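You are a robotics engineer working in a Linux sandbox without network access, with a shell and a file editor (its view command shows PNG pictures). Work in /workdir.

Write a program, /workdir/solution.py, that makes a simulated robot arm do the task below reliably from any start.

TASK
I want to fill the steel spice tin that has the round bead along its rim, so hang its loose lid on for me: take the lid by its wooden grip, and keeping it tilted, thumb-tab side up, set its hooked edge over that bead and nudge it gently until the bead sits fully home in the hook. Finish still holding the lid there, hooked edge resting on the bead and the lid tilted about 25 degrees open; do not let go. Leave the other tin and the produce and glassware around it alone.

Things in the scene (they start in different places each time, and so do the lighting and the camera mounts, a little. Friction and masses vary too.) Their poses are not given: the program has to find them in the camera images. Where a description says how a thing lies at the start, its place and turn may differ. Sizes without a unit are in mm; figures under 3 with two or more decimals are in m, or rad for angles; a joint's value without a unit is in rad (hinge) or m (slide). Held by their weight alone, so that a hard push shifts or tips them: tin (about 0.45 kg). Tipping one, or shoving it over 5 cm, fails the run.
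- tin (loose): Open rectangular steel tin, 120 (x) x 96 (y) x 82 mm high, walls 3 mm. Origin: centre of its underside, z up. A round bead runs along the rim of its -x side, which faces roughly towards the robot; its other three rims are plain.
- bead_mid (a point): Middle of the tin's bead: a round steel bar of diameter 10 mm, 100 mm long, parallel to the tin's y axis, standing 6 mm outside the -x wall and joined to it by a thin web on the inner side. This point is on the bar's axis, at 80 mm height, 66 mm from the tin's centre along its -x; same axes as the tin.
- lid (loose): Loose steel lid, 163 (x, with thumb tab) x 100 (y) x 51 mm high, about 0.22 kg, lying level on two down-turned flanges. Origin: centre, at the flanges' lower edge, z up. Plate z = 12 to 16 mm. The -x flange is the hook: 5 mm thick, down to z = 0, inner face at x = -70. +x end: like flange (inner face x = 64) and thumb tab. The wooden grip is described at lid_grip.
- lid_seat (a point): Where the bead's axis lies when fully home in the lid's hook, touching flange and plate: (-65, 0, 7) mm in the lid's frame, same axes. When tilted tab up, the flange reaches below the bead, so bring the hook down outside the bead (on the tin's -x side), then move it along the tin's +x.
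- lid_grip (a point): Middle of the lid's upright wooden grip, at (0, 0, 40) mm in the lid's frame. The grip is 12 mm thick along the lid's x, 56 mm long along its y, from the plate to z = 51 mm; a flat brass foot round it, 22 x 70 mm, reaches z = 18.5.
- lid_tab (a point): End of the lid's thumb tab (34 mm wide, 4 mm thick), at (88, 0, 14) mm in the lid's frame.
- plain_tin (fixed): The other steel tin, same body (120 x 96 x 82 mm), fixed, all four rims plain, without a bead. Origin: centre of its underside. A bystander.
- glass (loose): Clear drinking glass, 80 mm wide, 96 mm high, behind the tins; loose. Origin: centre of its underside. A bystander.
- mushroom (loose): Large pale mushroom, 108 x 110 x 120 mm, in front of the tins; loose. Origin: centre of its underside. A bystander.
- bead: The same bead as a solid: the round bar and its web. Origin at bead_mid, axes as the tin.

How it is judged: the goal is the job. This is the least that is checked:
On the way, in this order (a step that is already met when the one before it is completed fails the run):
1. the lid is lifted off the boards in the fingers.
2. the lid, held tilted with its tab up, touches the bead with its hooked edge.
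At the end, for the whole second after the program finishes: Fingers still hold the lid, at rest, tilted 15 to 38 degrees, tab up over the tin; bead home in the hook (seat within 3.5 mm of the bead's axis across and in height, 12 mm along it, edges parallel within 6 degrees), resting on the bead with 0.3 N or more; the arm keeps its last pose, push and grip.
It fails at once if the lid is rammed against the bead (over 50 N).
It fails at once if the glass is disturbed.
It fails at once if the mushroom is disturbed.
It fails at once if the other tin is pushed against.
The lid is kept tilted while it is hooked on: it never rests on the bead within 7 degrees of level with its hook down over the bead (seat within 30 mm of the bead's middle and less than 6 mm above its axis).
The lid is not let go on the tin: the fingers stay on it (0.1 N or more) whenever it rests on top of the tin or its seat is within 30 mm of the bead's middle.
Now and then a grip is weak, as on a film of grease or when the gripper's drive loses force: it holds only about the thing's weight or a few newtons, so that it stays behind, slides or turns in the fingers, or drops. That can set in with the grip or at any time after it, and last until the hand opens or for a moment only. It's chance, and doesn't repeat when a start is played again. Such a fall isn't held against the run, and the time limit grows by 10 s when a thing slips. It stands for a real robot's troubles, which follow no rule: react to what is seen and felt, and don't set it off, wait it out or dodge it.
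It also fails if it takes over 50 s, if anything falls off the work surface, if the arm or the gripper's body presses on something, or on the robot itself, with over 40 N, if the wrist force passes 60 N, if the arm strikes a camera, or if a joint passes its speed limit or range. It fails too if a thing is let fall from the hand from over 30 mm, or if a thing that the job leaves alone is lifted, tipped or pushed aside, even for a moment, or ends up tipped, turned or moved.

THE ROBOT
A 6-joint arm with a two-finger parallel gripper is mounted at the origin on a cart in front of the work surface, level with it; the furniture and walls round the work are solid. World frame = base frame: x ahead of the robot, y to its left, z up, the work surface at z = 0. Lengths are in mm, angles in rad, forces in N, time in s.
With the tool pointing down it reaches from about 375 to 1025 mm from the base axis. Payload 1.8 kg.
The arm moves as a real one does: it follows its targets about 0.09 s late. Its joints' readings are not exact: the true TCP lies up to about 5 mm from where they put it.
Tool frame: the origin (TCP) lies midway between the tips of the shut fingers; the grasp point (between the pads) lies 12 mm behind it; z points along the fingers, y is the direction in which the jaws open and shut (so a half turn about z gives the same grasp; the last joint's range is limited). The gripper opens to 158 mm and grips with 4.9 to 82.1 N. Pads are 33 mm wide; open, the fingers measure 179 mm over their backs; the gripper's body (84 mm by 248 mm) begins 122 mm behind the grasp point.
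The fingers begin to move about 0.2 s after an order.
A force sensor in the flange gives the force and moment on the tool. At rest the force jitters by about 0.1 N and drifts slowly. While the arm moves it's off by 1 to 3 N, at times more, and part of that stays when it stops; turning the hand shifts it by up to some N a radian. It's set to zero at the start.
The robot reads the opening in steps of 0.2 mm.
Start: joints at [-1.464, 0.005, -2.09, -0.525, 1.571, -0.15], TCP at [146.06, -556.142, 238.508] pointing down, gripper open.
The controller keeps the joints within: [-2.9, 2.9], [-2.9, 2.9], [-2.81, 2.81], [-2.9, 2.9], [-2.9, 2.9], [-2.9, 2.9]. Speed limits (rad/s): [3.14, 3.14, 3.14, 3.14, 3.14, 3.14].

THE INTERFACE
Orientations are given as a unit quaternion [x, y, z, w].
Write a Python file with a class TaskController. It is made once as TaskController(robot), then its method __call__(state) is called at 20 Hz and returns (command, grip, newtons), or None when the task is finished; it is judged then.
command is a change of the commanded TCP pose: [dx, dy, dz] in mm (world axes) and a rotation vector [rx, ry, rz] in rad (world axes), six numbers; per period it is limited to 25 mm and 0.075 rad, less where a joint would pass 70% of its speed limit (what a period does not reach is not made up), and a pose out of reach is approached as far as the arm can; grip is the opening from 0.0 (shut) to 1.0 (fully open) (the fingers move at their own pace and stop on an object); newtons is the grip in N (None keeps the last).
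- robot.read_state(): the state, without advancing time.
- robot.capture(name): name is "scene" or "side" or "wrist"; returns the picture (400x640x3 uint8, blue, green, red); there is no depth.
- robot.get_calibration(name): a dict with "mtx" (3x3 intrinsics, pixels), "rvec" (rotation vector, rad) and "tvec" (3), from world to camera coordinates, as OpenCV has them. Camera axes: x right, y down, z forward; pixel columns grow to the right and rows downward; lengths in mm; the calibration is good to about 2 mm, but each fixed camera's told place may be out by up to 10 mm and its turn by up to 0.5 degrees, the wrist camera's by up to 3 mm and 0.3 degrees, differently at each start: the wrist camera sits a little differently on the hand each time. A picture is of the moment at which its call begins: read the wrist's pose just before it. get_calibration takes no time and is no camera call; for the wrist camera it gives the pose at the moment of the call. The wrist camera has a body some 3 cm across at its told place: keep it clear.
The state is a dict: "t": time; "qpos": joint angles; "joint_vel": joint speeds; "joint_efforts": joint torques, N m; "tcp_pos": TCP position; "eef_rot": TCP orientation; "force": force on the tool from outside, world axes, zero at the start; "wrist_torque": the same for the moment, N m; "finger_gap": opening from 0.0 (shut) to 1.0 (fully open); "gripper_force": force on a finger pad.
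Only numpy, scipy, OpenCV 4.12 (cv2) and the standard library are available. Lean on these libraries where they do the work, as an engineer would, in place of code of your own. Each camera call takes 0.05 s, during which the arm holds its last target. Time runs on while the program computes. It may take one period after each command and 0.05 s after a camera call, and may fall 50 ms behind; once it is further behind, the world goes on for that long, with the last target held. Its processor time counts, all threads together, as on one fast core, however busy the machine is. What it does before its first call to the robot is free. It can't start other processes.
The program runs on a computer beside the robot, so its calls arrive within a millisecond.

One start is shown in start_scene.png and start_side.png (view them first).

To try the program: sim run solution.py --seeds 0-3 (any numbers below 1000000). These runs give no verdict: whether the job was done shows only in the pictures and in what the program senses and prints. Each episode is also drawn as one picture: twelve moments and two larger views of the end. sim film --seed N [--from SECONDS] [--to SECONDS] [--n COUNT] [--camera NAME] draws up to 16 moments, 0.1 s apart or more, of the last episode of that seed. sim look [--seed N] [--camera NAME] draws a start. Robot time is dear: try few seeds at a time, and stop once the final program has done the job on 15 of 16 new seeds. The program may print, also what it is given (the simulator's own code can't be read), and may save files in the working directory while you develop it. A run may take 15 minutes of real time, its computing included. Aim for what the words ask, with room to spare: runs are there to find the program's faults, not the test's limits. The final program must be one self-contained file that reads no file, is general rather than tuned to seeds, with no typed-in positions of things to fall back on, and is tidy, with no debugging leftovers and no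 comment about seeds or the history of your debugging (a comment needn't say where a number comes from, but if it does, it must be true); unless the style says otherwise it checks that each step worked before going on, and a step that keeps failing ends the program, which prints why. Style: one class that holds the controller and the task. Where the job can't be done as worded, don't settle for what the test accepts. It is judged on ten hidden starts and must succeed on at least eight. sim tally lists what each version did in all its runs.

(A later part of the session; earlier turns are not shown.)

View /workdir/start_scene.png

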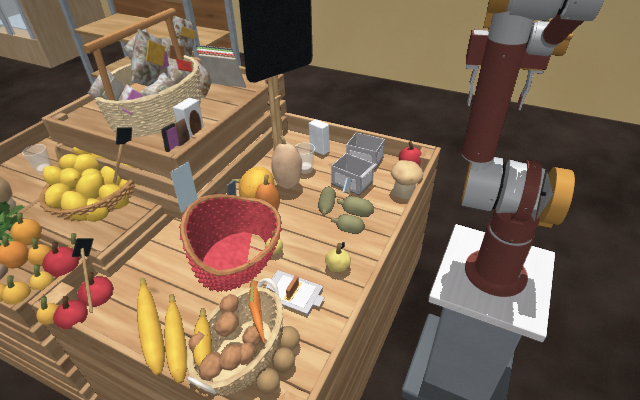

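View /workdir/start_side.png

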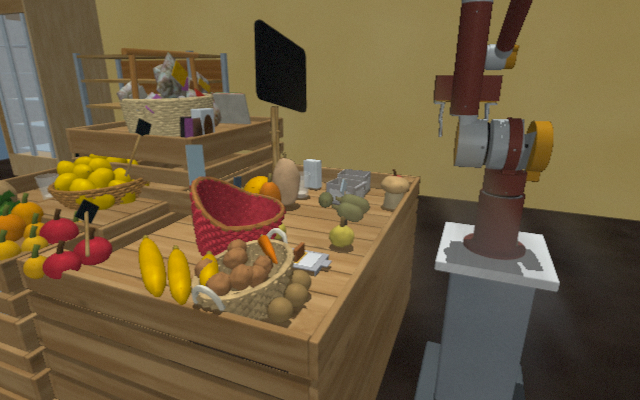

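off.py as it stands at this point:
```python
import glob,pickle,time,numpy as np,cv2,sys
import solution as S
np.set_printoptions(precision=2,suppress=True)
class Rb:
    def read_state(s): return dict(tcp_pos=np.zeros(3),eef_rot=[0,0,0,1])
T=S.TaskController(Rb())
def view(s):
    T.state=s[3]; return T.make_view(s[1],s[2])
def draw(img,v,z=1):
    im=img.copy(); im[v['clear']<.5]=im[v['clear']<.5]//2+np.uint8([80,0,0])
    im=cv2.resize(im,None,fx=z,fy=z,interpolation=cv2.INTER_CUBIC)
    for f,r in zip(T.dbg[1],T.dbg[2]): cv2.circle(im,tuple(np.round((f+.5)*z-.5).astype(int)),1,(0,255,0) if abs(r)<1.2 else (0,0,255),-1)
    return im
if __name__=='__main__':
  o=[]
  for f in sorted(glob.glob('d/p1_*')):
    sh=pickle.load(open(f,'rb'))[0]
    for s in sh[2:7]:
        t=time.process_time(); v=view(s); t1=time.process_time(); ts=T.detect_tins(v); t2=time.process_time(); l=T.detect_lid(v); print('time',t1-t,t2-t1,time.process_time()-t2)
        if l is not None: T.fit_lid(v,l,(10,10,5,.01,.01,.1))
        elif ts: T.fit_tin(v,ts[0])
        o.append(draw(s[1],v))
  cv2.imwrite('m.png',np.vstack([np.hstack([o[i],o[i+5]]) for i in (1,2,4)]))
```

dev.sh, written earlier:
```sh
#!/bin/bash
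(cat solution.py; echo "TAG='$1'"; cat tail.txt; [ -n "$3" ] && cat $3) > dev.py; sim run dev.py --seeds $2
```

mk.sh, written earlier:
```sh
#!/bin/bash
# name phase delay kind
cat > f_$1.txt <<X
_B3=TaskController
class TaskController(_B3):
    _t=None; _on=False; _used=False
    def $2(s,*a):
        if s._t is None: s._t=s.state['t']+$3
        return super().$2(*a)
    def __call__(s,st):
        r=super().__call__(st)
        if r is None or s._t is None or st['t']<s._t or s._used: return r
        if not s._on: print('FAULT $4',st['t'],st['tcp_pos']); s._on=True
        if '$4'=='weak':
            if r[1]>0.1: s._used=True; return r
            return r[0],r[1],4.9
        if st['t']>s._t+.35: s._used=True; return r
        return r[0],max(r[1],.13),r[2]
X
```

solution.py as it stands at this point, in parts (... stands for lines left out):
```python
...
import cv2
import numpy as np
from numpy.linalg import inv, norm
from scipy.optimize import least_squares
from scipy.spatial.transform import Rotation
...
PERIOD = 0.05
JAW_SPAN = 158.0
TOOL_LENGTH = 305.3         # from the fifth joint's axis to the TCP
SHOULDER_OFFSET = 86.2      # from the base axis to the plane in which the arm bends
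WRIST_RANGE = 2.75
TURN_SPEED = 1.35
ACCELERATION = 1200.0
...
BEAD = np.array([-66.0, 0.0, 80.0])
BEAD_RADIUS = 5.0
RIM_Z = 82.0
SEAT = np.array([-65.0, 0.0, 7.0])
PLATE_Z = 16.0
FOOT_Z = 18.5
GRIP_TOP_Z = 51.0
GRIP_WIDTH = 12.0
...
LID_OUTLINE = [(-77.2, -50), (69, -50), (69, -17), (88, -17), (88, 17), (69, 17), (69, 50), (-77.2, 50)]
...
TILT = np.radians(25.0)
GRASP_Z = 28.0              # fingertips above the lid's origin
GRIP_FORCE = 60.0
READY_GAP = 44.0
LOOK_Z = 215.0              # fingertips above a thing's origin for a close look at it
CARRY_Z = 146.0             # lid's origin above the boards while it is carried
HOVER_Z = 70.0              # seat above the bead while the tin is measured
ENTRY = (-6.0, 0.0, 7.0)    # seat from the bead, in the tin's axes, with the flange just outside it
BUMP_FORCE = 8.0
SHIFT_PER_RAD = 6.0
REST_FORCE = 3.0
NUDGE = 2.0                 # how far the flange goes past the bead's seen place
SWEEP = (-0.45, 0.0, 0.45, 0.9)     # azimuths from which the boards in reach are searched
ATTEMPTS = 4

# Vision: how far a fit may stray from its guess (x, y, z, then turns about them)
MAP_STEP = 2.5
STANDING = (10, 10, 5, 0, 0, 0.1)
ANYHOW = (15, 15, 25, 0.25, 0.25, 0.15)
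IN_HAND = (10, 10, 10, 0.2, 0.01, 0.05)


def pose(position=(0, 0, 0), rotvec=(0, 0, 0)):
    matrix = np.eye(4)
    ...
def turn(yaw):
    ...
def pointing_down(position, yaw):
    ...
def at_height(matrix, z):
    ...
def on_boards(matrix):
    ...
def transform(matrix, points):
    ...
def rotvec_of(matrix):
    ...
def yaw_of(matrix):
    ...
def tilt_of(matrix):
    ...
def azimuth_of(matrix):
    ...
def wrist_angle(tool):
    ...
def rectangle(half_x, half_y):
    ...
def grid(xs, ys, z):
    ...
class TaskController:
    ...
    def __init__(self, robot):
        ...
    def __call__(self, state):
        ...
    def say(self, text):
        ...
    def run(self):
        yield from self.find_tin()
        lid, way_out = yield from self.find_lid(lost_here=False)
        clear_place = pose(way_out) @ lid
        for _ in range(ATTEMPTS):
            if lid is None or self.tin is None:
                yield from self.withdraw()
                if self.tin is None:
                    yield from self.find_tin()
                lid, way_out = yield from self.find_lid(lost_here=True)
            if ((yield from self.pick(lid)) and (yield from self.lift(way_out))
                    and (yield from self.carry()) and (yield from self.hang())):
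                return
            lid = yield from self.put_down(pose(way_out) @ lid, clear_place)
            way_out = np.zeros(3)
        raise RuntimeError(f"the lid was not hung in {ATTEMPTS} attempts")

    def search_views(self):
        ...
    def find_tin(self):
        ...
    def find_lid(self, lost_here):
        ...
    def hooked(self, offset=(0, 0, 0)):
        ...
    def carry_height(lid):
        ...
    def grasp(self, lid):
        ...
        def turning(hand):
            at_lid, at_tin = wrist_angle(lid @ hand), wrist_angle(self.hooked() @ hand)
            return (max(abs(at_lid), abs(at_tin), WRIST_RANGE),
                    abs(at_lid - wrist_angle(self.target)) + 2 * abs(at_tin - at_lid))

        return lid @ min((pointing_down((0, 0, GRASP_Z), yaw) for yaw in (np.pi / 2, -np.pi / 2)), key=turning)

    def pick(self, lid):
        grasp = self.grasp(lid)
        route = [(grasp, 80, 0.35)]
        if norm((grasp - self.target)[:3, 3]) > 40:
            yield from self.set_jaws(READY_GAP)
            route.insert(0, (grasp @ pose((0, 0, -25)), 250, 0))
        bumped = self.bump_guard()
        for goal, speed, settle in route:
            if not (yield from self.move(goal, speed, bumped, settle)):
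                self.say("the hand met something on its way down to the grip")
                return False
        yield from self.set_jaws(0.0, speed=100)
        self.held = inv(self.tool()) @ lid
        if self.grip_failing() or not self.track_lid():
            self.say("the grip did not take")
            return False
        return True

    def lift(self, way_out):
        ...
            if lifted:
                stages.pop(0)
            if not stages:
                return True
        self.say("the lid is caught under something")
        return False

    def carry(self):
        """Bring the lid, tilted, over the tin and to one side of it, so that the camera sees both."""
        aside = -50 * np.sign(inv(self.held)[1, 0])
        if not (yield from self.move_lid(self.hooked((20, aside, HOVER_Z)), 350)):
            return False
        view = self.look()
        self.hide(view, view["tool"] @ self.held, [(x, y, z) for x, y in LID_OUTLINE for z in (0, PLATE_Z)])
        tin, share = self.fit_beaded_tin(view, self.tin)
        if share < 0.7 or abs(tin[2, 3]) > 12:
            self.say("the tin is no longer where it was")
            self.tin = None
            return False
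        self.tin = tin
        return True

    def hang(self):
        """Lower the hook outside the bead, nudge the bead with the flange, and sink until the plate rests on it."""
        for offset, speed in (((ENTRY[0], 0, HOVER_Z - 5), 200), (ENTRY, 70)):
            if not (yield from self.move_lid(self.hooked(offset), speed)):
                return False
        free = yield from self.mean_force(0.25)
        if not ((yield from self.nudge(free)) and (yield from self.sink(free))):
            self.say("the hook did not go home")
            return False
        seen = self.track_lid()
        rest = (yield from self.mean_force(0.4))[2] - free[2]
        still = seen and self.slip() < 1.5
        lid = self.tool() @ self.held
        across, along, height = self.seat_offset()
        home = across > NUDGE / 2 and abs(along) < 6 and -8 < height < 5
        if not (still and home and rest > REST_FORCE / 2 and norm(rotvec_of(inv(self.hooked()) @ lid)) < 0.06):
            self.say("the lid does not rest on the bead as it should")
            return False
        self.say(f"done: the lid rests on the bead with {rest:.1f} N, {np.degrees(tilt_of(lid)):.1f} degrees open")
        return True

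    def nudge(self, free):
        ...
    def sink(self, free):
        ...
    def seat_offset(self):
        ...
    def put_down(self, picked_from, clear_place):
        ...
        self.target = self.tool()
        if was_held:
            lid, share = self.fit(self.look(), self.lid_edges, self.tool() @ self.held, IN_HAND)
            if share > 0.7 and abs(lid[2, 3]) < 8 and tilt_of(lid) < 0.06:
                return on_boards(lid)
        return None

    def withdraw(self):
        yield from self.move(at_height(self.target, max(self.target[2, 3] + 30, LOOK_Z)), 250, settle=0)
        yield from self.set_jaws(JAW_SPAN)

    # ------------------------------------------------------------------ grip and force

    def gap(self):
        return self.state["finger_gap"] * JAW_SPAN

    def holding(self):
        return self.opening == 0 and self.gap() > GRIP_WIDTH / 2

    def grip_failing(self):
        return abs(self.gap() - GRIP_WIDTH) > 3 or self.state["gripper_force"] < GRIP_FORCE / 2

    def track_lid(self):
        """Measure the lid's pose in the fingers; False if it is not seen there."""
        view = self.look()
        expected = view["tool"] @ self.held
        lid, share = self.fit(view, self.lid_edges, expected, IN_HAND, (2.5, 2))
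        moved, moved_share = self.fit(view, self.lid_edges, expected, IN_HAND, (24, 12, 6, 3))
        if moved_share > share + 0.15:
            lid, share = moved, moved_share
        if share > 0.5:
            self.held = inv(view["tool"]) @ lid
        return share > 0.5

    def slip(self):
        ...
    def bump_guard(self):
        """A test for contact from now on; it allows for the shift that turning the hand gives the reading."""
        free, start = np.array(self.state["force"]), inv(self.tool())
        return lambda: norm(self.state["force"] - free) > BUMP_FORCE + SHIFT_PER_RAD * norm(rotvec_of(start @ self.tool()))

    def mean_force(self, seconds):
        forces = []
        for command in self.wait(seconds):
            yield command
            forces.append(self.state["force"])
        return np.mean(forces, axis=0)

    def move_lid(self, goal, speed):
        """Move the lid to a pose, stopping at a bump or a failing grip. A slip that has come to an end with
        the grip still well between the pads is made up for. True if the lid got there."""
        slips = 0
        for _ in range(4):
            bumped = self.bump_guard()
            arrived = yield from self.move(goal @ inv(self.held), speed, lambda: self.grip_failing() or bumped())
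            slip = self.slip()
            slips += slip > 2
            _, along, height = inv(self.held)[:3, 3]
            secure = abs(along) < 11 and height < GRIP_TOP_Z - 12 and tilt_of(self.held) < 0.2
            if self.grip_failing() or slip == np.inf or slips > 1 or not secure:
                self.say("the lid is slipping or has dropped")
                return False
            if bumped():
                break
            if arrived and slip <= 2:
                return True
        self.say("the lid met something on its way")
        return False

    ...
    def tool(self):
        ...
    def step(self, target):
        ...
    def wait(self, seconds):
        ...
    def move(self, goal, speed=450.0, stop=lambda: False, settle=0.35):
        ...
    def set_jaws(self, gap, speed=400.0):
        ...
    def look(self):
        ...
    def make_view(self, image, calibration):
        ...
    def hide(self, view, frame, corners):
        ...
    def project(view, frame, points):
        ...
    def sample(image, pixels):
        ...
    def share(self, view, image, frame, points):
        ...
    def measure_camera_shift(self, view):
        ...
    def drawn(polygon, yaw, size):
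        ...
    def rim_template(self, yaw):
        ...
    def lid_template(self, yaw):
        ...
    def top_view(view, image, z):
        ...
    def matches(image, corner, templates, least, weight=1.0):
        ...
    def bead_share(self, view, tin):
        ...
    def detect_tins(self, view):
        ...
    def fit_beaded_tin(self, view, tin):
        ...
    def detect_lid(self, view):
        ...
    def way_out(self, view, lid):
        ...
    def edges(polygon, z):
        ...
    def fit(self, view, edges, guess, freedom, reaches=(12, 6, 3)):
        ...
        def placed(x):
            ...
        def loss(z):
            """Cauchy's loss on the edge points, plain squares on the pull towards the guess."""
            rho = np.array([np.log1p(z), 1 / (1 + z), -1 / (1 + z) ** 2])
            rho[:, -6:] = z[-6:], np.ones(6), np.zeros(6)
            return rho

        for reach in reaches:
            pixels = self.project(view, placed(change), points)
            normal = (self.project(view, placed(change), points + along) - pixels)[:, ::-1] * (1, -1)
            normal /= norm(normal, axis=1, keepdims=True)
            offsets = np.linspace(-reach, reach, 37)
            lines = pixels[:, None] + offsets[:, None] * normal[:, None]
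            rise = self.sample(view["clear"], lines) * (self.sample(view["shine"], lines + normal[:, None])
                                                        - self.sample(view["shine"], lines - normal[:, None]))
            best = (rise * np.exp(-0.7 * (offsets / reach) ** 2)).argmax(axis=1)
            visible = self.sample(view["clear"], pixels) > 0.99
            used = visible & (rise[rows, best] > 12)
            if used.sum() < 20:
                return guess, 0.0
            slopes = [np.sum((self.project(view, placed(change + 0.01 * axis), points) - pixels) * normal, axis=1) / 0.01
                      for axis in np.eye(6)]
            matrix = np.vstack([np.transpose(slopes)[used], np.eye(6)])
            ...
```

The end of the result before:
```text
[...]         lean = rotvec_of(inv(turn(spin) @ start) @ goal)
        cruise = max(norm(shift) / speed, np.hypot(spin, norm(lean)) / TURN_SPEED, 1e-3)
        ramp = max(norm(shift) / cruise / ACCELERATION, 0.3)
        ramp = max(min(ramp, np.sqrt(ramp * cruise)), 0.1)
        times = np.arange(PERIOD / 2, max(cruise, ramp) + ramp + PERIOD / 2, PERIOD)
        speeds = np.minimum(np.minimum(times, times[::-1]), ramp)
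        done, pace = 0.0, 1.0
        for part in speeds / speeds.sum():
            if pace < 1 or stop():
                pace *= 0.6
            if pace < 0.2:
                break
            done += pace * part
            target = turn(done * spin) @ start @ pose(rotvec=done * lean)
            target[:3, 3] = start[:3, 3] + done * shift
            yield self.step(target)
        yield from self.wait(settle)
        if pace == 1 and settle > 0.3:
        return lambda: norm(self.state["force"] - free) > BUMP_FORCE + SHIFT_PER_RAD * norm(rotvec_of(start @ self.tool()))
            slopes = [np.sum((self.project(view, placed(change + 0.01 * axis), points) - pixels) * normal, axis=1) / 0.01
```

```bash
cd /workdir; python3 - <<'E'
s=open('solution.py').read()
def rep(a,b,n=1):
    global s
    assert s.count(a)==1,a
    s=s.replace(a,b)
rep('''            if ((yield from self.pick(lid)) and (yield from self.lift(way_out))
                    and (yield from self.carry()) and (yield from self.hang())):
''','''            if (yield from self.pick(lid)) and (yield from self.lift(way_out)) and (yield from self.hang()):
''')
rep('''    def carry(self):
''','''    def hang(self):
        """Lower the hook outside the bead and seat it. If that fails with a sound grip, back out and try again."""
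        above = (ENTRY[0], 0, HOVER_Z - 5)
        for _ in range(2):
            if not ((yield from self.carry()) and (yield from self.move_lid(above, 200))
                    and (yield from self.move_lid(ENTRY, 70))):
                return False
            if (yield from self.seat()):
                return True
            if self.grip_failing():
                return False
            if not ((yield from self.move_lid(ENTRY, 60)) and (yield from self.move_lid(above, 150))):
                return False
        return False

    def carry(self):
''')
rep('''    def hang(self):
        """Lower the hook outside the bead, nudge the bead with the flange, and sink until the plate rests on it."""
        for offset, speed in (((ENTRY[0], 0, HOVER_Z - 5), 200), (ENTRY, 70)):
            if not (yield from self.move_lid(self.hooked(offset), speed)):
                return False
''','''    def seat(self):
        """Nudge the bead with the flange, sink until the plate rests on it, and check the result."""
''')
rep('''            self.say("the hook did not go home")
''','''            self.say("the hook did not go home")
            yield from self.wait(0.15)
            self.track_lid()
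''')
rep("self.move_lid(self.hooked((20, aside, HOVER_Z)), 350)","self.move_lid((20, aside, HOVER_Z), 350)")
rep('''    def move_lid(self, goal, speed):
        """Move the lid to a pose, stopping at a bump or a failing grip. A slip that has come to an end with
        the grip still well between the pads is made up for. True if the lid got there."""
''','''    def move_lid(self, offset, speed):
        """Move the tilted lid to an offset from the bead, stopping at a bump or a failing grip. A slip that has
        come to an end with the grip still well between the pads is made up for. True if the lid got there."""
        goal = self.hooked(offset)
''')
rep('''        return lambda: norm(self.state["force"] - free) > BUMP_FORCE + SHIFT_PER_RAD * norm(rotvec_of(start @ self.tool()))
''','''
        def bumped():
            turned = norm(rotvec_of(start @ self.tool()))
            return norm(self.state["force"] - free) > BUMP_FORCE + SHIFT_PER_RAD * turned

        return bumped
''')
rep('''            slopes = [np.sum((self.project(view, placed(change + 0.01 * axis), points) - pixels) * normal, axis=1) / 0.01
                      for axis in np.eye(6)]
''','''            nearby = [self.project(view, placed(change + 0.01 * axis), points) for axis in np.eye(6)]
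            slopes = np.sum((nearby - pixels) * normal, axis=2) / 0.01
''')
rep("np.transpose(slopes)[used]","slopes.T[used]")
rep('''# Vision: how far a fit may stray from its guess (x, y, z, then turns about them)
MAP_STEP = 2.5
''','''# Vision
MAP_STEP = 2.5              # size of a pixel in the top views
# How far a fit may stray from its guess: x, y, z, then the turns about them
''')
rep("SHIFT_PER_RAD = 6.0","SHIFT_PER_RAD = 6.0         # allowance for the force reading's shift as the hand turns")
rep('''    def pick(self, lid):
''','''    def pick(self, lid):
        """Go down astride the wooden grip and close on it."""
''')
rep('''    def withdraw(self):
''','''    def withdraw(self):
        """Lift the empty hand clear and open it wide, out of the camera's way."""
''')
open('solution.py','w').write(s)
E
awk 'length>120' solution.py; ./mk.sh a sink 0.4 weak; sed -i "s/if r\[1\]>0.1:/if st['t']>s._t+.12:/" f_a.txt; ./dev.sh fa 14 f_a.txt
```

```text
seed 14: ran (31.99 s, 0.34 s of it while the program computed)
  peaks (forces smoothed over 0.04 s; joint_speed as a share of its limit): {'wrist_N': 4.14, 'joint_speed': 0.34}
  printed:
    FAULT weak 21.0917 [ 544.02 -351.28  127.62]
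    [21.14 s] the hook did not go home
    [30.64 s] done: the lid rests on the bead with 5.5 N, 24.8 degrees open
    saved fa_20362116
seed 14 drawn, picture: /workdir/pics/film_29_14.png
1 run
```

```bash
cd /workdir; sim run solution.py --seeds 200-207
```

```text
seed 200: ran (23.29 s, 0.34 s of it while the program computed)
  peaks (forces smoothed over 0.04 s; joint_speed as a share of its limit): {'wrist_N': 4.64, 'joint_speed': 0.32}
  printed:
    [21.94 s] done: the lid rests on the bead with 5.7 N, 24.9 degrees open
seed 201: ran (26.58 s, 0.43 s of it while the program computed)
  peaks (forces smoothed over 0.04 s; joint_speed as a share of its limit): {'wrist_N': 4.68, 'joint_speed': 0.38}
  printed:
    [11.48 s] the grip did not take
    [25.23 s] done: the lid rests on the bead with 6.1 N, 24.9 degrees open
seed 202: ran (23.11 s, 0.41 s of it while the program computed)
  peaks (forces smoothed over 0.04 s; joint_speed as a share of its limit): {'wrist_N': 5.43, 'joint_speed': 0.47}
  printed:
    [21.76 s] done: the lid rests on the bead with 6.0 N, 25.1 degrees open
seed 203: ran (24.62 s, 0.32 s of it while the program computed)
  peaks (forces smoothed over 0.04 s; joint_speed as a share of its limit): {'wrist_N': 4.68, 'joint_speed': 0.47}
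  printed:
    [23.27 s] done: the lid rests on the bead with 5.2 N, 25.2 degrees open
seed 204: ran (23.24 s, 0.19 s of it while the program computed)
  peaks (forces smoothed over 0.04 s; joint_speed as a share of its limit): {'wrist_N': 4.07, 'joint_speed': 0.33}
  printed:
    [21.89 s] done: the lid rests on the bead with 4.8 N, 24.6 degrees open
seed 205: ran (43.38 s, 0.28 s of it while the program computed)
  peaks (forces smoothed over 0.04 s; joint_speed as a share of its limit): {'wrist_N': 8.76, 'joint_speed': 0.39}
  printed:
    [17.68 s] the lid is slipping or has dropped
    [24.62 s] the lid did not come up with the fingers
    [28.02 s] the lid did not come up with the fingers
    [37.33 s] the lid is slipping or has dropped
    [42.02 s] giving up: the lid was not hung in 4 attempts
seed 206: ran (24.85 s, 0.2 s of it while the program computed)
  peaks (forces smoothed over 0.04 s; joint_speed as a share of its limit): {'wrist_N': 5.87, 'joint_speed': 0.39}
  printed:
    [23.50 s] done: the lid rests on the bead with 6.1 N, 25.1 degrees open
seed 207: ran (24.21 s, 0.51 s of it while the program computed)
  peaks (forces smoothed over 0.04 s; joint_speed as a share of its limit): {'wrist_N': 4.09, 'joint_speed': 0.39}
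  printed:
    [22.86 s] done: the lid rests on the bead with 5.2 N, 24.8 degrees open
seed 200 drawn, picture: /workdir/pics/film_37_200.png
seed 201 drawn, picture: /workdir/pics/film_37_201.png
seed 202 drawn, picture: /workdir/pics/film_37_202.png
seed 203 drawn, picture: /workdir/pics/film_37_203.png
seed 204 drawn, picture: /workdir/pics/film_37_204.png
seed 205 drawn, picture: /workdir/pics/film_37_205.png
seed 206 drawn, picture: /workdir/pics/film_37_206.png
seed 207 drawn, picture: /workdir/pics/film_37_207.png
8 run
```

View /workdir/pics/film_37_205.png

```bash
cd /workdir; sim film --seed 205 --from 15.5 --to 38 --n 16 --camera wrist
```

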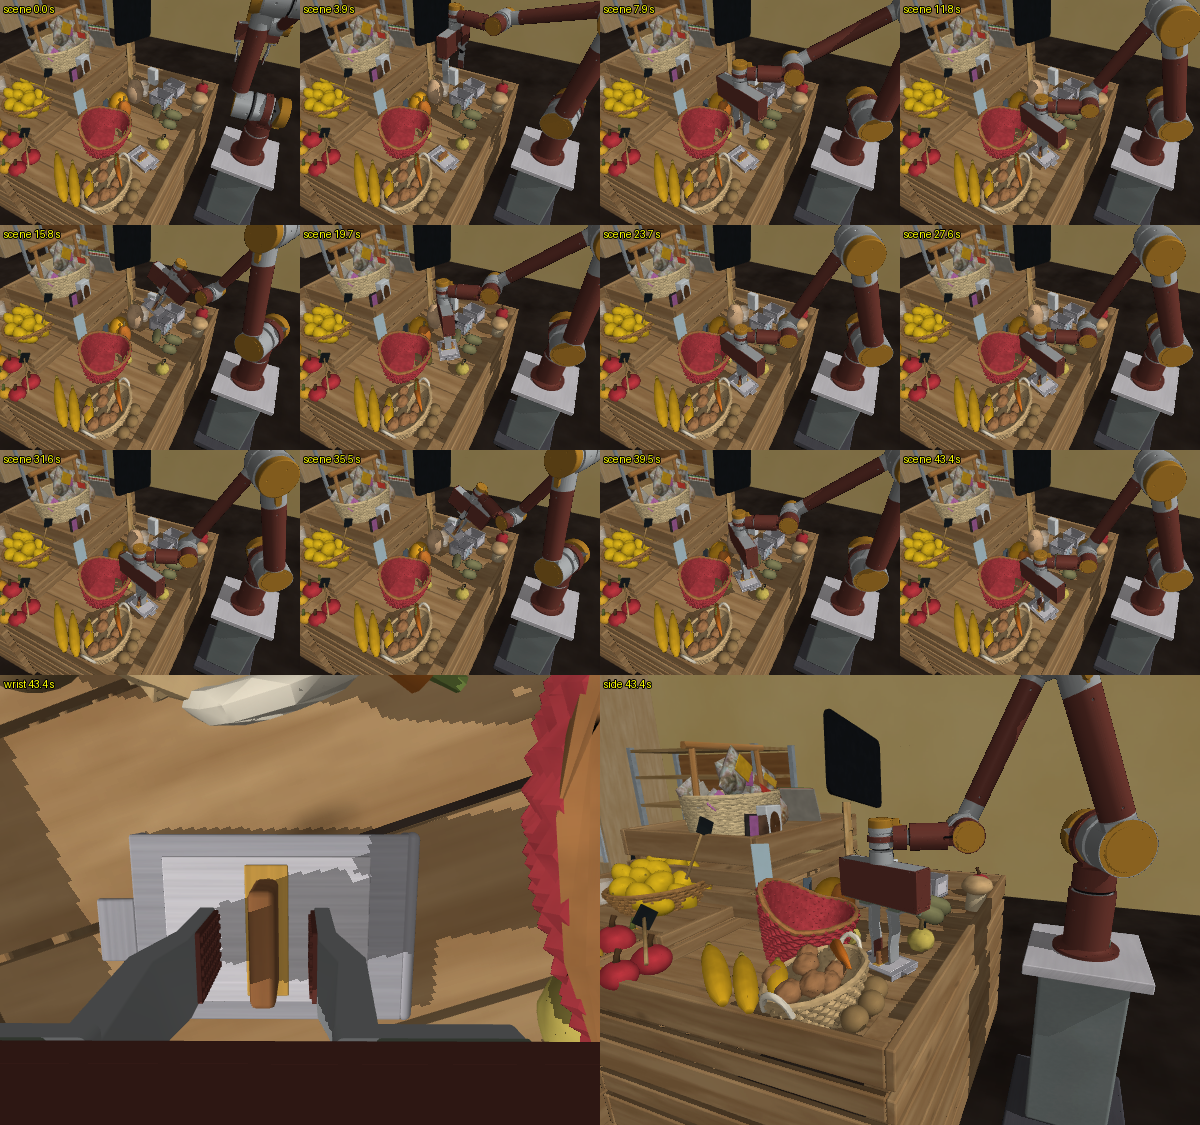

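```text
picture: /workdir/pics/part_2_205.png
```

```bash
cd /workdir; cat > tr.txt <<'E'
STOP=True
_B4=TaskController
class TaskController(_B4):
    def fit(s,view,edges,guess,freedom,reaches=(12,6,3)):
        r=super().fit(view,edges,guess,freedom,reaches)
        if freedom is IN_HAND:
            d=inv(guess)@r[0]; print('  fit %.2f'%s.state['t'],reaches,d[:3,3],np.degrees(rotvec_of(d)),'%.2f'%r[1],s.state['gripper_force'])
        return r
E
./dev.sh h 205 tr.txt; python3 - <<'E'
from off import *
sh=pickle.load(open(sorted(glob.glob('d/h_*.pkl'))[-1],'rb'))[0]
o=[cv2.resize(s[1][70:350,100:500],None,fx=1.8,fy=1.8) for s in sh[-4:]]
cv2.imwrite('m.png',np.vstack([np.hstack(o[:2]),np.hstack(o[2:4])]))
E
```

View /workdir/m.png

```text
seed 205: ran (19.16 s, 0.41 s of it while the program computed)
  peaks (forces smoothed over 0.04 s; joint_speed as a share of its limit): {'wrist_N': 3.69, 'joint_speed': 0.39}
  printed:
      fit 11.01 (2.5, 2) [ 0.89 -0.76  1.18] [-0.21  0.07  0.03] 1.00 59.97711718082428
      fit 11.01 (24, 12, 6, 3) [ 0.95 -0.87  1.32] [-0.44  0.04  0.01] 0.99 59.97711718082428
      fit 12.06 (2.5, 2) [ 0.11 -0.07  0.03] [-0.2  -0.1  -0.02] 1.00 59.97639298439026
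      fit 12.06 (24, 12, 6, 3) [ 0.12 -0.11  0.03] [-0.27 -0.12 -0.04] 0.99 59.97639298439026
      fit 13.21 (2.5, 2) [ 0.02 -0.01  0.05] [ 0.02 -0.06 -0.03] 1.00 59.9772047996521
      fit 13.21 (24, 12, 6, 3) [0.02 0.01 0.01] [ 0.1  -0.09 -0.06] 0.99 59.9772047996521
      fit 16.16 (2.5, 2) [-0.07  0.07 -0.18] [ 0.17  0.17 -0.01] 0.98 59.97570276260376
      fit 16.16 (24, 12, 6, 3) [-0.07  0.14 -0.09] [ 0.43  0.21 -0.04] 0.98 59.97570276260376
      fit 17.21 (2.5, 2) [-0.4  -0.39  1.31] [-1.43  0.18 -0.39] 0.92 59.975903034210205
      fit 17.21 (24, 12, 6, 3) [-0.43 -0.42  1.42] [-1.5   0.25 -0.37] 0.91 59.975903034210205
      fit 17.81 (2.5, 2) [-0.08 -1.1   0.32] [-2.42 -0.03  0.44] 0.90 59.97570812702179
      fit 17.81 (24, 12, 6, 3) [-0.11 -1.09  0.38] [-2.34  0.02  0.44] 0.89 59.97570812702179
    [17.81 s] the lid is slipping or has dropped
    [17.81 s] giving up: dev stop
    saved h_20656760
seed 205 drawn, picture: /workdir/pics/film_38_205.png
1 run
```

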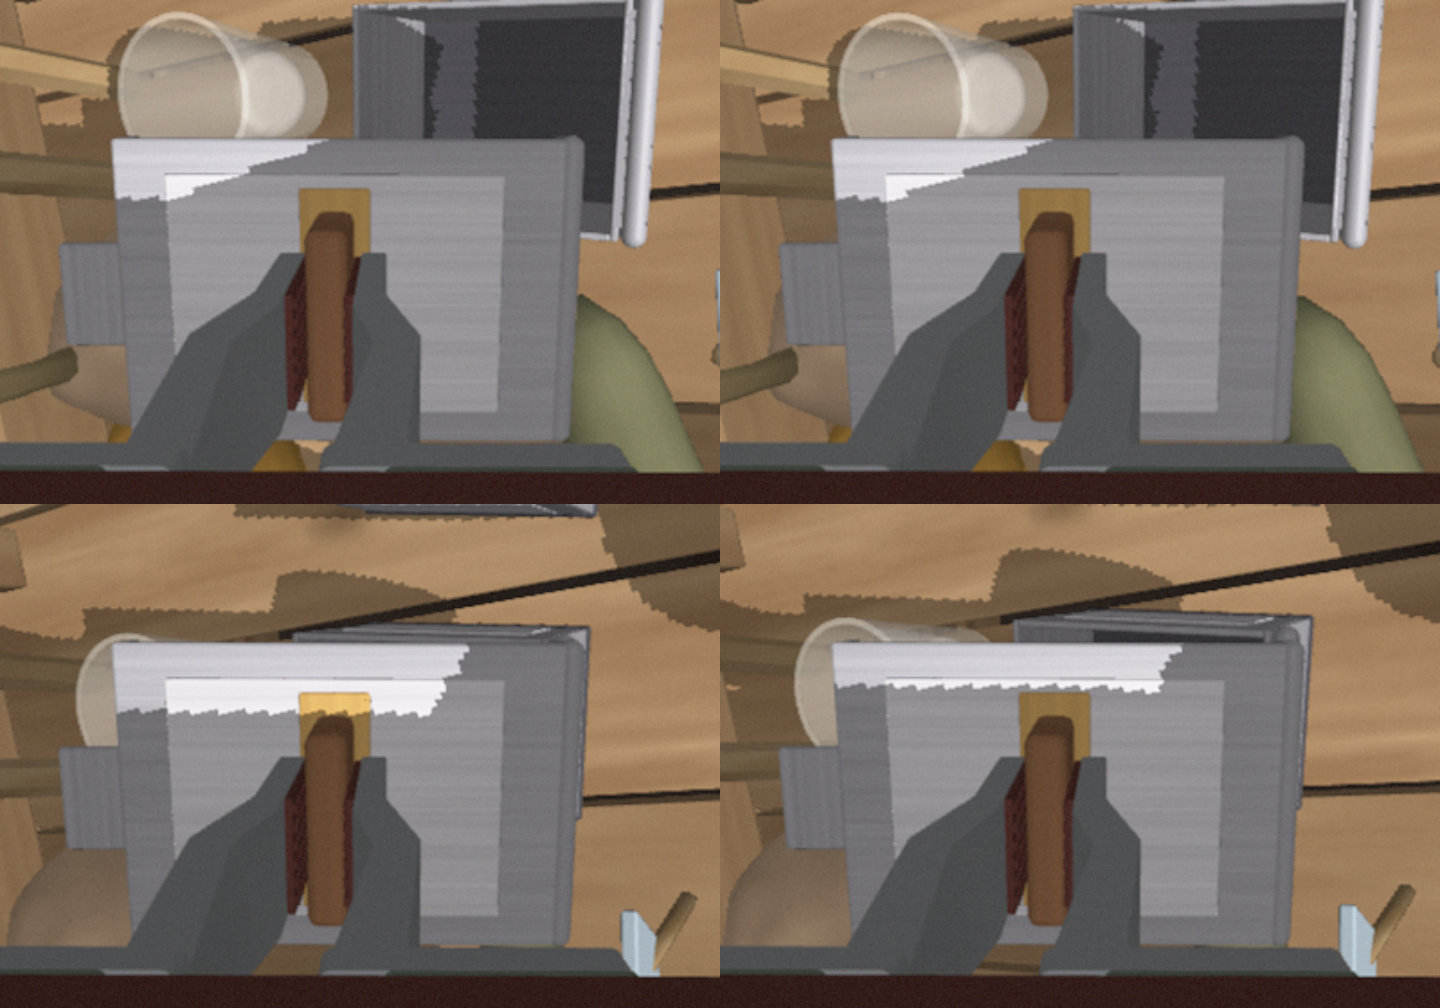

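View /workdir/pics/part_2_205.png

```bash
cd /workdir; python3 - <<'E'
from off import *
from scipy.spatial.transform import Rotation as R
def tri(c,a,c2,b):
    P=[k['mtx']@np.c_[cv2.Rodrigues(k['rvec'])[0],k['tvec']] for k in (c,c2)]
    X=cv2.triangulatePoints(P[0],P[1],np.array(a,float),np.array(b,float)); return (X[:3]/X[3]).ravel()
sh=pickle.load(open('d/fb_19684704.pkl','rb'))[0]
print('stem tip',tri(sh[12][2],(608,225),sh[13][2],(590,242)),'stem base',tri(sh[12][2],(568,222),sh[13][2],(545,245)))
sh,log=pickle.load(open(sorted(glob.glob('d/h_*.pkl'))[-1],'rb'))
st=sh[-4][3]; T.state=st; lid=T.tool()@S.inv(S.pointing_down((0,0,28),np.pi/2))
if lid[2,0]<0: lid=lid@S.turn(np.pi)
print(S.transform(lid,[(69,50,0),(69,-50,0),(88,17,12),(88,-17,12)]))
E
```

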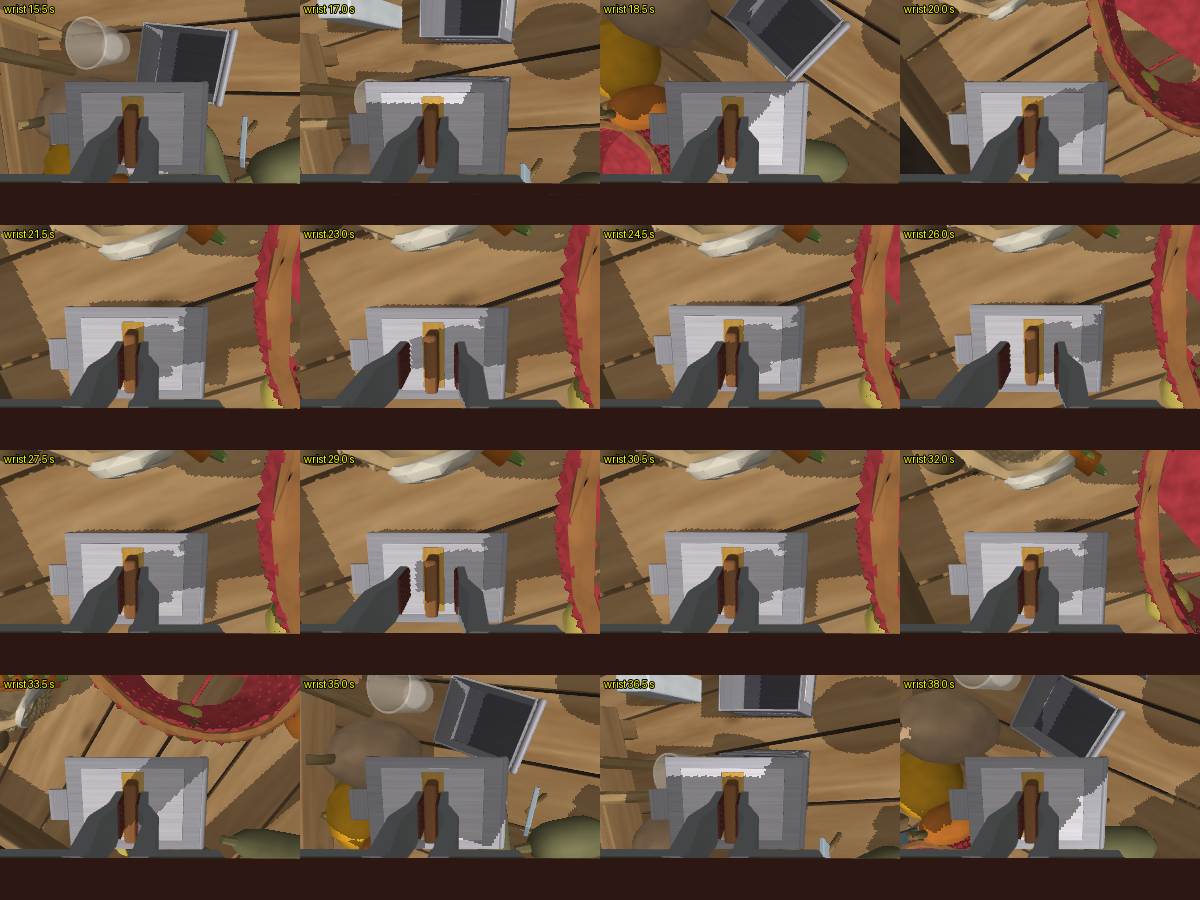

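```text
stem tip [ 750.72 -105.18  212.64] stem base [ 739.77 -105.92  186.44]
[[ 685.91  -89.54  202.85]
 [ 669.29 -188.14  202.13]
 [ 692.4  -124.23  221.51]
 [ 686.75 -157.76  221.26]]
```

```bash
cd /workdir; python3 - <<'E'
s=open('solution.py').read()
def rep(a,b,n=1):
    global s
    assert s.count(a)==1,a
    s=s.replace(a,b)
i=s.index("    def track_lid("); j=s.index("    def slip(")
s=s[:i]+'''    def track_lid(self, margin=0.2):
        """Measure the lid's pose in the fingers; False if it is not seen there. The tin's edges can pass for
        the lid's, so a new pose is believed only if it explains this much more of the outline than the old."""
        view = self.look()
        expected = view["tool"] @ self.held
        lid, share = self.fit(view, self.lid_edges, expected, FIXED, (2,))
        for reaches in ((2.5, 2), (24, 12, 6, 3)):
            moved, moved_share = self.fit(view, self.lid_edges, expected, IN_HAND, reaches)
            if moved_share > share + margin:
                lid, share = moved, moved_share
        if share > 0.5:
            self.held = inv(view["tool"]) @ lid
        return share > 0.5

'''+s[j:]
rep("if self.grip_failing() or not self.track_lid():","if self.grip_failing() or not self.track_lid(margin=-0.05):")
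rep("STANDING = (","FIXED = (0, 0, 0, 0, 0, 0)\nSTANDING = (")
rep("ATTEMPTS = 4","ATTEMPTS = 6")
s=s.replace("not self.track_lid(margin=-0.05)","not self.track_lid(just_gripped=True)").replace("def track_lid(self, margin=0.2)","def track_lid(self, just_gripped=False)")
rep('''so a new pose is believed only if it explains this much more of the outline than the old."""''','''so once measured, a pose is given up only for one that explains clearly more of the outline."""''')
rep('''            if moved_share > share + margin:''','''            if just_gripped or moved_share > share + 0.2:''')
open('solution.py','w').write(s)
E
cat > o11.py <<'E'
from off import *
import os
for f in sorted(glob.glob('d/[cdefgh]*_*.pkl')):
    sh=pickle.load(open(f,'rb'))[0]; held=None; out=[]
    for s in sh:
        if abs(s[3]['finger_gap']*158-12)>2: held=None; continue
        v=view(s)
        if held is None:
            l,_=max((T.fit(v,T.lid_edges,v['tool']@S.inv(S.pointing_down((0,0,28),y)),S.IN_HAND,(24,12,6,3)) for y in (np.pi/2,-np.pi/2)),key=lambda x:x[1]); held=S.inv(v['tool'])@l; continue
        e=v['tool']@held
        a=[T.fit(v,T.lid_edges,e,fr,r)[1] for fr,r in ((S.FIXED,(2,)),(S.IN_HAND,(2.5,2)),(S.IN_HAND,(24,12,6,3)))]
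        out.append((a[0],max(a[1:])-a[0],s[3]['t']))
        last=(v,e)
    o=np.array(out)
    # sensitivity: pretend the remembered pose is off
    v,e=last; sens=[]
    for d in (S.pose((0,1.5,0)),S.pose((0,0,3)),S.pose((0,0,40),(.05,0,0))@S.pose((0,0,-40))):
        a=[T.fit(v,T.lid_edges,e@d,fr,r)[1] for fr,r in ((S.FIXED,(2,)),(S.IN_HAND,(2.5,2)),(S.IN_HAND,(24,12,6,3)))]; sens.append(max(a[1:])-a[0])
    print(os.path.basename(f),len(o),'min share %.2f max gain %.2f at %.1f'%(o[:,0].min(),o[:,1].max(),o[o[:,1].argmax(),2]),'gain if moved',np.array(sens))
E
python3 o11.py
```

```text
c_18671143.pkl 10 min share 0.98 max gain 0.00 at 14.1 gain if moved [0.54 0.27 0.22]
c_18772161.pkl 6 min share 0.77 max gain 0.02 at 20.2 gain if moved [0.39 0.27 0.37]
c_18851624.pkl 7 min share 0.75 max gain 0.00 at 19.4 gain if moved [0.26 0.3  0.25]
c_19042300.pkl 7 min share 0.73 max gain 0.01 at 22.1 gain if moved [0.25 0.28 0.25]
c_19043605.pkl 7 min share 0.93 max gain 0.01 at 21.0 gain if moved [0.27 0.2  0.2 ]
d_19250307.pkl 10 min share 0.82 max gain 0.01 at 19.4 gain if moved [0.26 0.18 0.01]
d_19250489.pkl 14 min share 0.53 max gain 0.46 at 45.9 gain if moved [0.85 0.48 0.51]
d_19250719.pkl 12 min share 0.92 max gain 0.04 at 25.9 gain if moved [0.49 0.26 0.2 ]
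d_19250859.pkl 10 min share 0.86 max gain 0.01 at 27.0 gain if moved [0.46 0.33 0.37]
e_19481355.pkl 8 min share 0.82 max gain 0.01 at 16.3 gain if moved [0.3  0.23 0.23]
e_19481364.pkl 8 min share 0.99 max gain 0.00 at 11.8 gain if moved [0.51 0.28 0.26]
e_19481913.pkl 8 min share 0.96 max gain 0.03 at 22.1 gain if moved [0.37 0.21 0.28]
fa_19576238.pkl 15 min share 0.95 max gain 0.03 at 15.9 gain if moved [0.41 0.21 0.41]
fa_20362116.pkl 15 min share 0.75 max gain 0.03 at 30.2 gain if moved [0.16 0.24 0.19]
fb_19684704.pkl 2 min share 0.99 max gain 0.00 at 14.1 gain if moved [0.5  0.27 0.23]
fb_19902065.pkl 10 min share 0.92 max gain 0.03 at 36.6 gain if moved [0.28 0.21 0.26]
fb_19903084.pkl 10 min share 0.88 max gain 0.01 at 29.0 gain if moved [0.46 0.31 0.18]
fc_19773348.pkl 13 min share 0.90 max gain 0.04 at 15.9 gain if moved [0.36 0.19 0.3 ]
fc_20000326.pkl 2 min share 0.99 max gain 0.01 at 12.2 gain if moved [0.51 0.32 0.18]
g_20196166.pkl 10 min share 0.94 max gain 0.01 at 14.2 gain if moved [0.5  0.31 0.38]
g_20196368.pkl 10 min share 0.95 max gain 0.01 at 13.0 gain if moved [0.54 0.28 0.28]
g_20197212.pkl 10 min share 0.98 max gain 0.01 at 16.3 gain if moved [0.5  0.29 0.32]
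g_20197275.pkl 10 min share 0.98 max gain 0.01 at 13.2 gain if moved [0.52 0.22 0.39]
h_20656760.pkl 6 min share 0.81 max gain 0.10 at 17.2 gain if moved [0.56 0.18 0.27]
```

```bash
cd /workdir; sed -i 's/moved_share > share + 0.2:/moved_share > share + 0.15:/' solution.py; awk 'length>120' solution.py; sim run solution.py --seeds 205,300-307 | grep -v drawn
```

```text
seed 205: ran (24.36 s, 0.46 s of it while the program computed)
  peaks (forces smoothed over 0.04 s; joint_speed as a share of its limit): {'wrist_N': 3.72, 'joint_speed': 0.39}
  printed:
    [23.01 s] done: the lid rests on the bead with 4.4 N, 25.1 degrees open
seed 300: ran (23.32 s, 0.12 s of it while the program computed)
  peaks (forces smoothed over 0.04 s; joint_speed as a share of its limit): {'wrist_N': 4.51, 'joint_speed': 0.45}
  printed:
    [21.97 s] done: the lid rests on the bead with 5.2 N, 25.1 degrees open
seed 301: ran (22.3 s, 0.05 s of it while the program computed)
  peaks (forces smoothed over 0.04 s; joint_speed as a share of its limit): {'wrist_N': 3.99, 'joint_speed': 0.54}
  printed:
    [20.95 s] done: the lid rests on the bead with 5.1 N, 25.1 degrees open
seed 302: ran (26.42 s, 0.32 s of it while the program computed)
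  peaks (forces smoothed over 0.04 s; joint_speed as a share of its limit): {'wrist_N': 4.82, 'joint_speed': 0.41}
  printed:
    [25.07 s] done: the lid rests on the bead with 5.8 N, 25.1 degrees open
seed 303: ran (25.27 s, 0.52 s of it while the program computed)
  peaks (forces smoothed over 0.04 s; joint_speed as a share of its limit): {'wrist_N': 5.27, 'joint_speed': 0.4}
  printed:
    [23.92 s] done: the lid rests on the bead with 6.2 N, 25.1 degrees open
seed 304: ran (24.16 s, 0.41 s of it while the program computed)
  peaks (forces smoothed over 0.04 s; joint_speed as a share of its limit): {'wrist_N': 4.56, 'joint_speed': 0.36}
  printed:
    [22.81 s] done: the lid rests on the bead with 5.5 N, 25.1 degrees open
seed 305: ran (23.99 s, 0.24 s of it while the program computed)
  peaks (forces smoothed over 0.04 s; joint_speed as a share of its limit): {'wrist_N': 4.27, 'joint_speed': 0.35}
  printed:
    [22.64 s] done: the lid rests on the bead with 5.3 N, 25.0 degrees open
seed 306: ran (24.67 s, 0.17 s of it while the program computed)
  peaks (forces smoothed over 0.04 s; joint_speed as a share of its limit): {'wrist_N': 3.96, 'joint_speed': 0.38}
  printed:
    [23.32 s] done: the lid rests on the bead with 5.3 N, 25.1 degrees open
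seed 307: ran (23.11 s, 0.26 s of it while the program computed)
  peaks (forces smoothed over 0.04 s; joint_speed as a share of its limit): {'wrist_N': 4.38, 'joint_speed': 0.52}
  printed:
    [21.76 s] done: the lid rests on the bead with 5.1 N, 25.1 degrees open
9 run
```

```bash
cd /workdir; sim run solution.py --seeds 308-315 | grep -v drawn; python3 - <<'E'
import cv2,glob,numpy as np,os
o=[]
for s in range(300,316):
    im=cv2.imread(max(glob.glob(f'pics/film_*_{s}.png'),key=os.path.getmtime))
    a=cv2.resize(im[675:,:600],(240,182)); b=cv2.resize(im[810:935,860:1010],(218,182),interpolation=cv2.INTER_CUBIC)
    t=np.hstack([a,b]); t=(255*(t/255)**.75).astype(np.uint8); cv2.putText(t,str(s),(245,18),0,.6,(255,255,255),2); o.append(t)
cv2.imwrite('m.png',np.vstack([np.hstack(o[i:i+4]) for i in range(0,16,4)]))
E
sim tally | tail -8
```

View /workdir/m.png

```text
seed 308: ran (24.62 s, 0.42 s of it while the program computed)
  peaks (forces smoothed over 0.04 s; joint_speed as a share of its limit): {'wrist_N': 5.28, 'joint_speed': 0.34}
  printed:
    [23.27 s] done: the lid rests on the bead with 6.0 N, 25.1 degrees open
seed 309: ran (23.98 s, 0.13 s of it while the program computed)
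  peaks (forces smoothed over 0.04 s; joint_speed as a share of its limit): {'wrist_N': 5.31, 'joint_speed': 0.39}
  printed:
    [22.63 s] done: the lid rests on the bead with 6.3 N, 25.1 degrees open
seed 310: ran (23.41 s, 0.31 s of it while the program computed)
  peaks (forces smoothed over 0.04 s; joint_speed as a share of its limit): {'wrist_N': 5.96, 'joint_speed': 0.54}
  printed:
    [22.06 s] done: the lid rests on the bead with 6.4 N, 25.1 degrees open
seed 311: ran (23.81 s, 0.21 s of it while the program computed)
  peaks (forces smoothed over 0.04 s; joint_speed as a share of its limit): {'wrist_N': 4.34, 'joint_speed': 0.37}
  printed:
    [22.46 s] done: the lid rests on the bead with 5.1 N, 25.1 degrees open
seed 312: ran (23.04 s, 0.19 s of it while the program computed)
  peaks (forces smoothed over 0.04 s; joint_speed as a share of its limit): {'wrist_N': 5.17, 'joint_speed': 0.46}
  printed:
    [21.69 s] done: the lid rests on the bead with 5.8 N, 25.1 degrees open
seed 313: ran (25.84 s, 0.54 s of it while the program computed)
  peaks (forces smoothed over 0.04 s; joint_speed as a share of its limit): {'wrist_N': 4.71, 'joint_speed': 0.32}
  printed:
    [11.04 s] the grip did not take
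    [24.49 s] done: the lid rests on the bead with 5.0 N, 25.1 degrees open
seed 314: ran (26.22 s, 0.57 s of it while the program computed)
  peaks (forces smoothed over 0.04 s; joint_speed as a share of its limit): {'wrist_N': 4.57, 'joint_speed': 0.4}
  printed:
    [24.87 s] done: the lid rests on the bead with 5.2 N, 25.1 degrees open
seed 315: ran (23.7 s, 0.5 s of it while the program computed)
  peaks (forces smoothed over 0.04 s; joint_speed as a share of its limit): {'wrist_N': 6.17, 'joint_speed': 0.35}
  printed:
    [22.35 s] done: the lid rests on the bead with 5.7 N, 25.1 degrees open
8 run
version 14, dev.py: 1 runs, on seeds 9; peak wrist force 6 N, highest fall 26 mm, largest shift of a thing to be left alone 0 mm
version 15, dev.py: 2 runs, on seeds 10,12; peak wrist force 6 N, highest fall 99 mm, largest shift of a thing to be left alone 0 mm
version 16, dev.py: 1 runs, on seeds 13; peak wrist force 4 N, highest fall 66 mm, largest shift of a thing to be left alone 0 mm
version 17, dev.py: 4 runs, on seeds 8,47,61,91; peak wrist force 5 N, highest fall 0 mm, largest shift of a thing to be left alone 0 mm
version 18, dev.py: 1 runs, on seeds 14; peak wrist force 4 N, highest fall 0 mm, largest shift of a thing to be left alone 0 mm
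version 19, solution.py: 8 runs, on seeds 200-207; peak wrist force 9 N, highest fall 0 mm, largest shift of a thing to be left alone 0 mm
version 20, dev.py: 1 runs, on seeds 205; peak wrist force 4 N, highest fall 0 mm, largest shift of a thing to be left alone 0 mm
version 21, solution.py as it stands: 17 runs, on seeds 205,300-315; peak wrist force 6 N, highest fall 0 mm, largest shift of a thing to be left alone 0 mm
```

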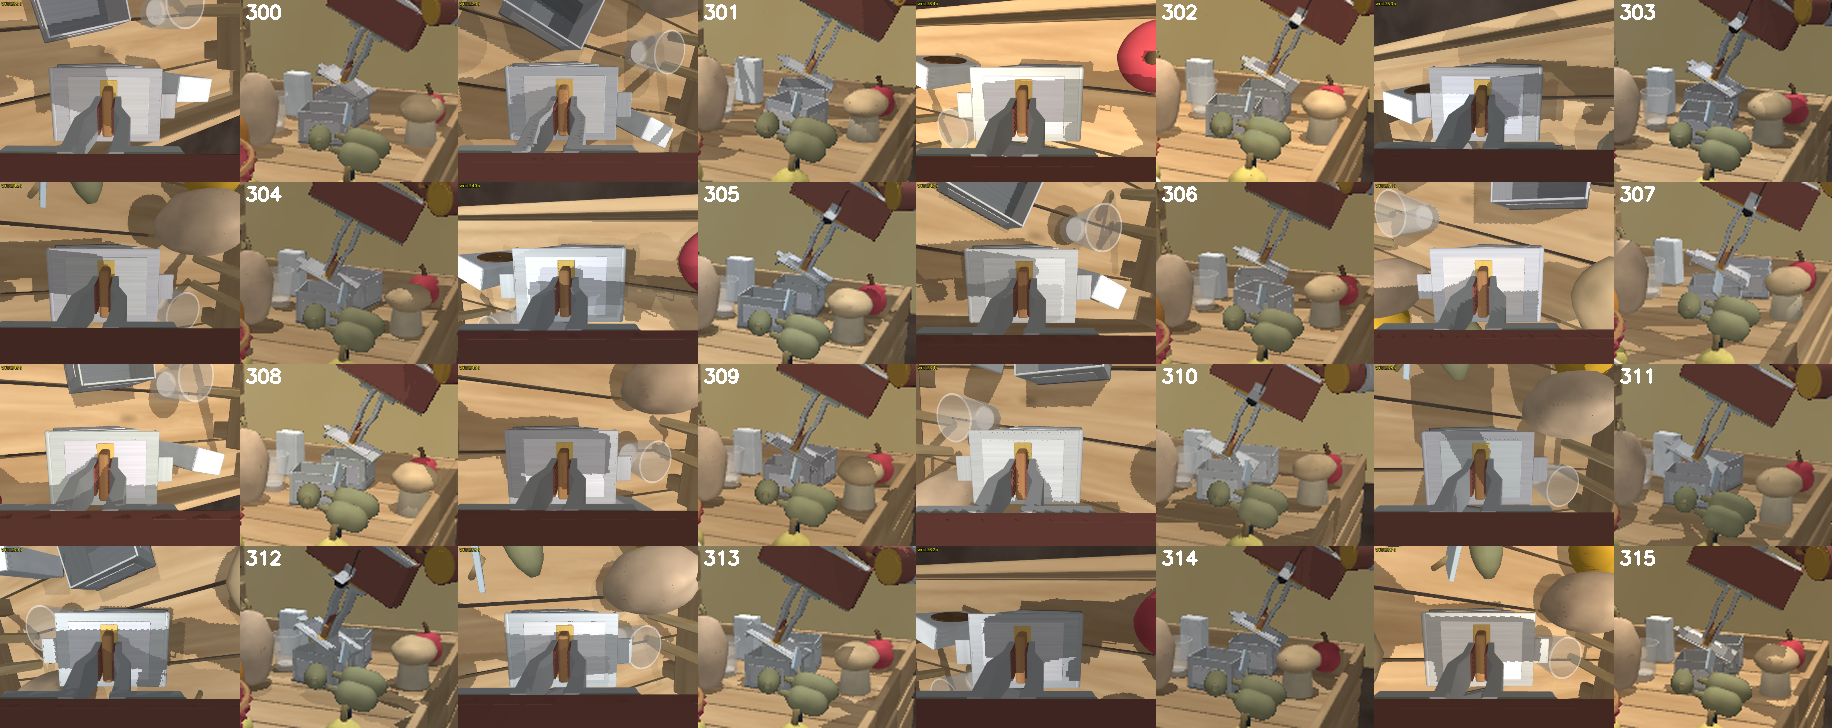

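```bash
cd /workdir; grep -n -i -E "dbg|seed|open\(|pickle|print\(" solution.py; grep -c "^class " solution.py; wc -l solution.py; sim tally | head -14 | cut -c1-170
```

```text
149:        print(f"[{self.state['t']:5.2f} s] {text}")
1
712 solution.py
versions 1-9: 11 runs
version 10, dev.py: 4 runs, on seeds 1-4; peak wrist force 6 N, highest fall 0 mm, largest shift of a thing to be left alone 0 mm
version 11, dev.py: 3 runs, on seeds 1,4,6; peak wrist force 5 N, highest fall 0 mm, largest shift of a thing to be left alone 0 mm
version 12, dev.py: 1 runs, on seeds 7; peak wrist force 4 N, highest fall 0 mm, largest shift of a thing to be left alone 0 mm
version 13, dev.py: 1 runs, on seeds 8; peak wrist force 5 N, highest fall 18 mm, largest shift of a thing to be left alone 0 mm
version 14, dev.py: 1 runs, on seeds 9; peak wrist force 6 N, highest fall 26 mm, largest shift of a thing to be left alone 0 mm
version 15, dev.py: 2 runs, on seeds 10,12; peak wrist force 6 N, highest fall 99 mm, largest shift of a thing to be left alone 0 mm
version 16, dev.py: 1 runs, on seeds 13; peak wrist force 4 N, highest fall 66 mm, largest shift of a thing to be left alone 0 mm
version 17, dev.py: 4 runs, on seeds 8,47,61,91; peak wrist force 5 N, highest fall 0 mm, largest shift of a thing to be left alone 0 mm
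version 18, dev.py: 1 runs, on seeds 14; peak wrist force 4 N, highest fall 0 mm, largest shift of a thing to be left alone 0 mm
version 19, solution.py: 8 runs, on seeds 200-207; peak wrist force 9 N, highest fall 0 mm, largest shift of a thing to be left alone 0 mm
version 20, dev.py: 1 runs, on seeds 205; peak wrist force 4 N, highest fall 0 mm, largest shift of a thing to be left alone 0 mm
version 21, solution.py as it stands: 17 runs, on seeds 205,300-315; peak wrist force 6 N, highest fall 0 mm, largest shift of a thing to be left alone 0 mm
```

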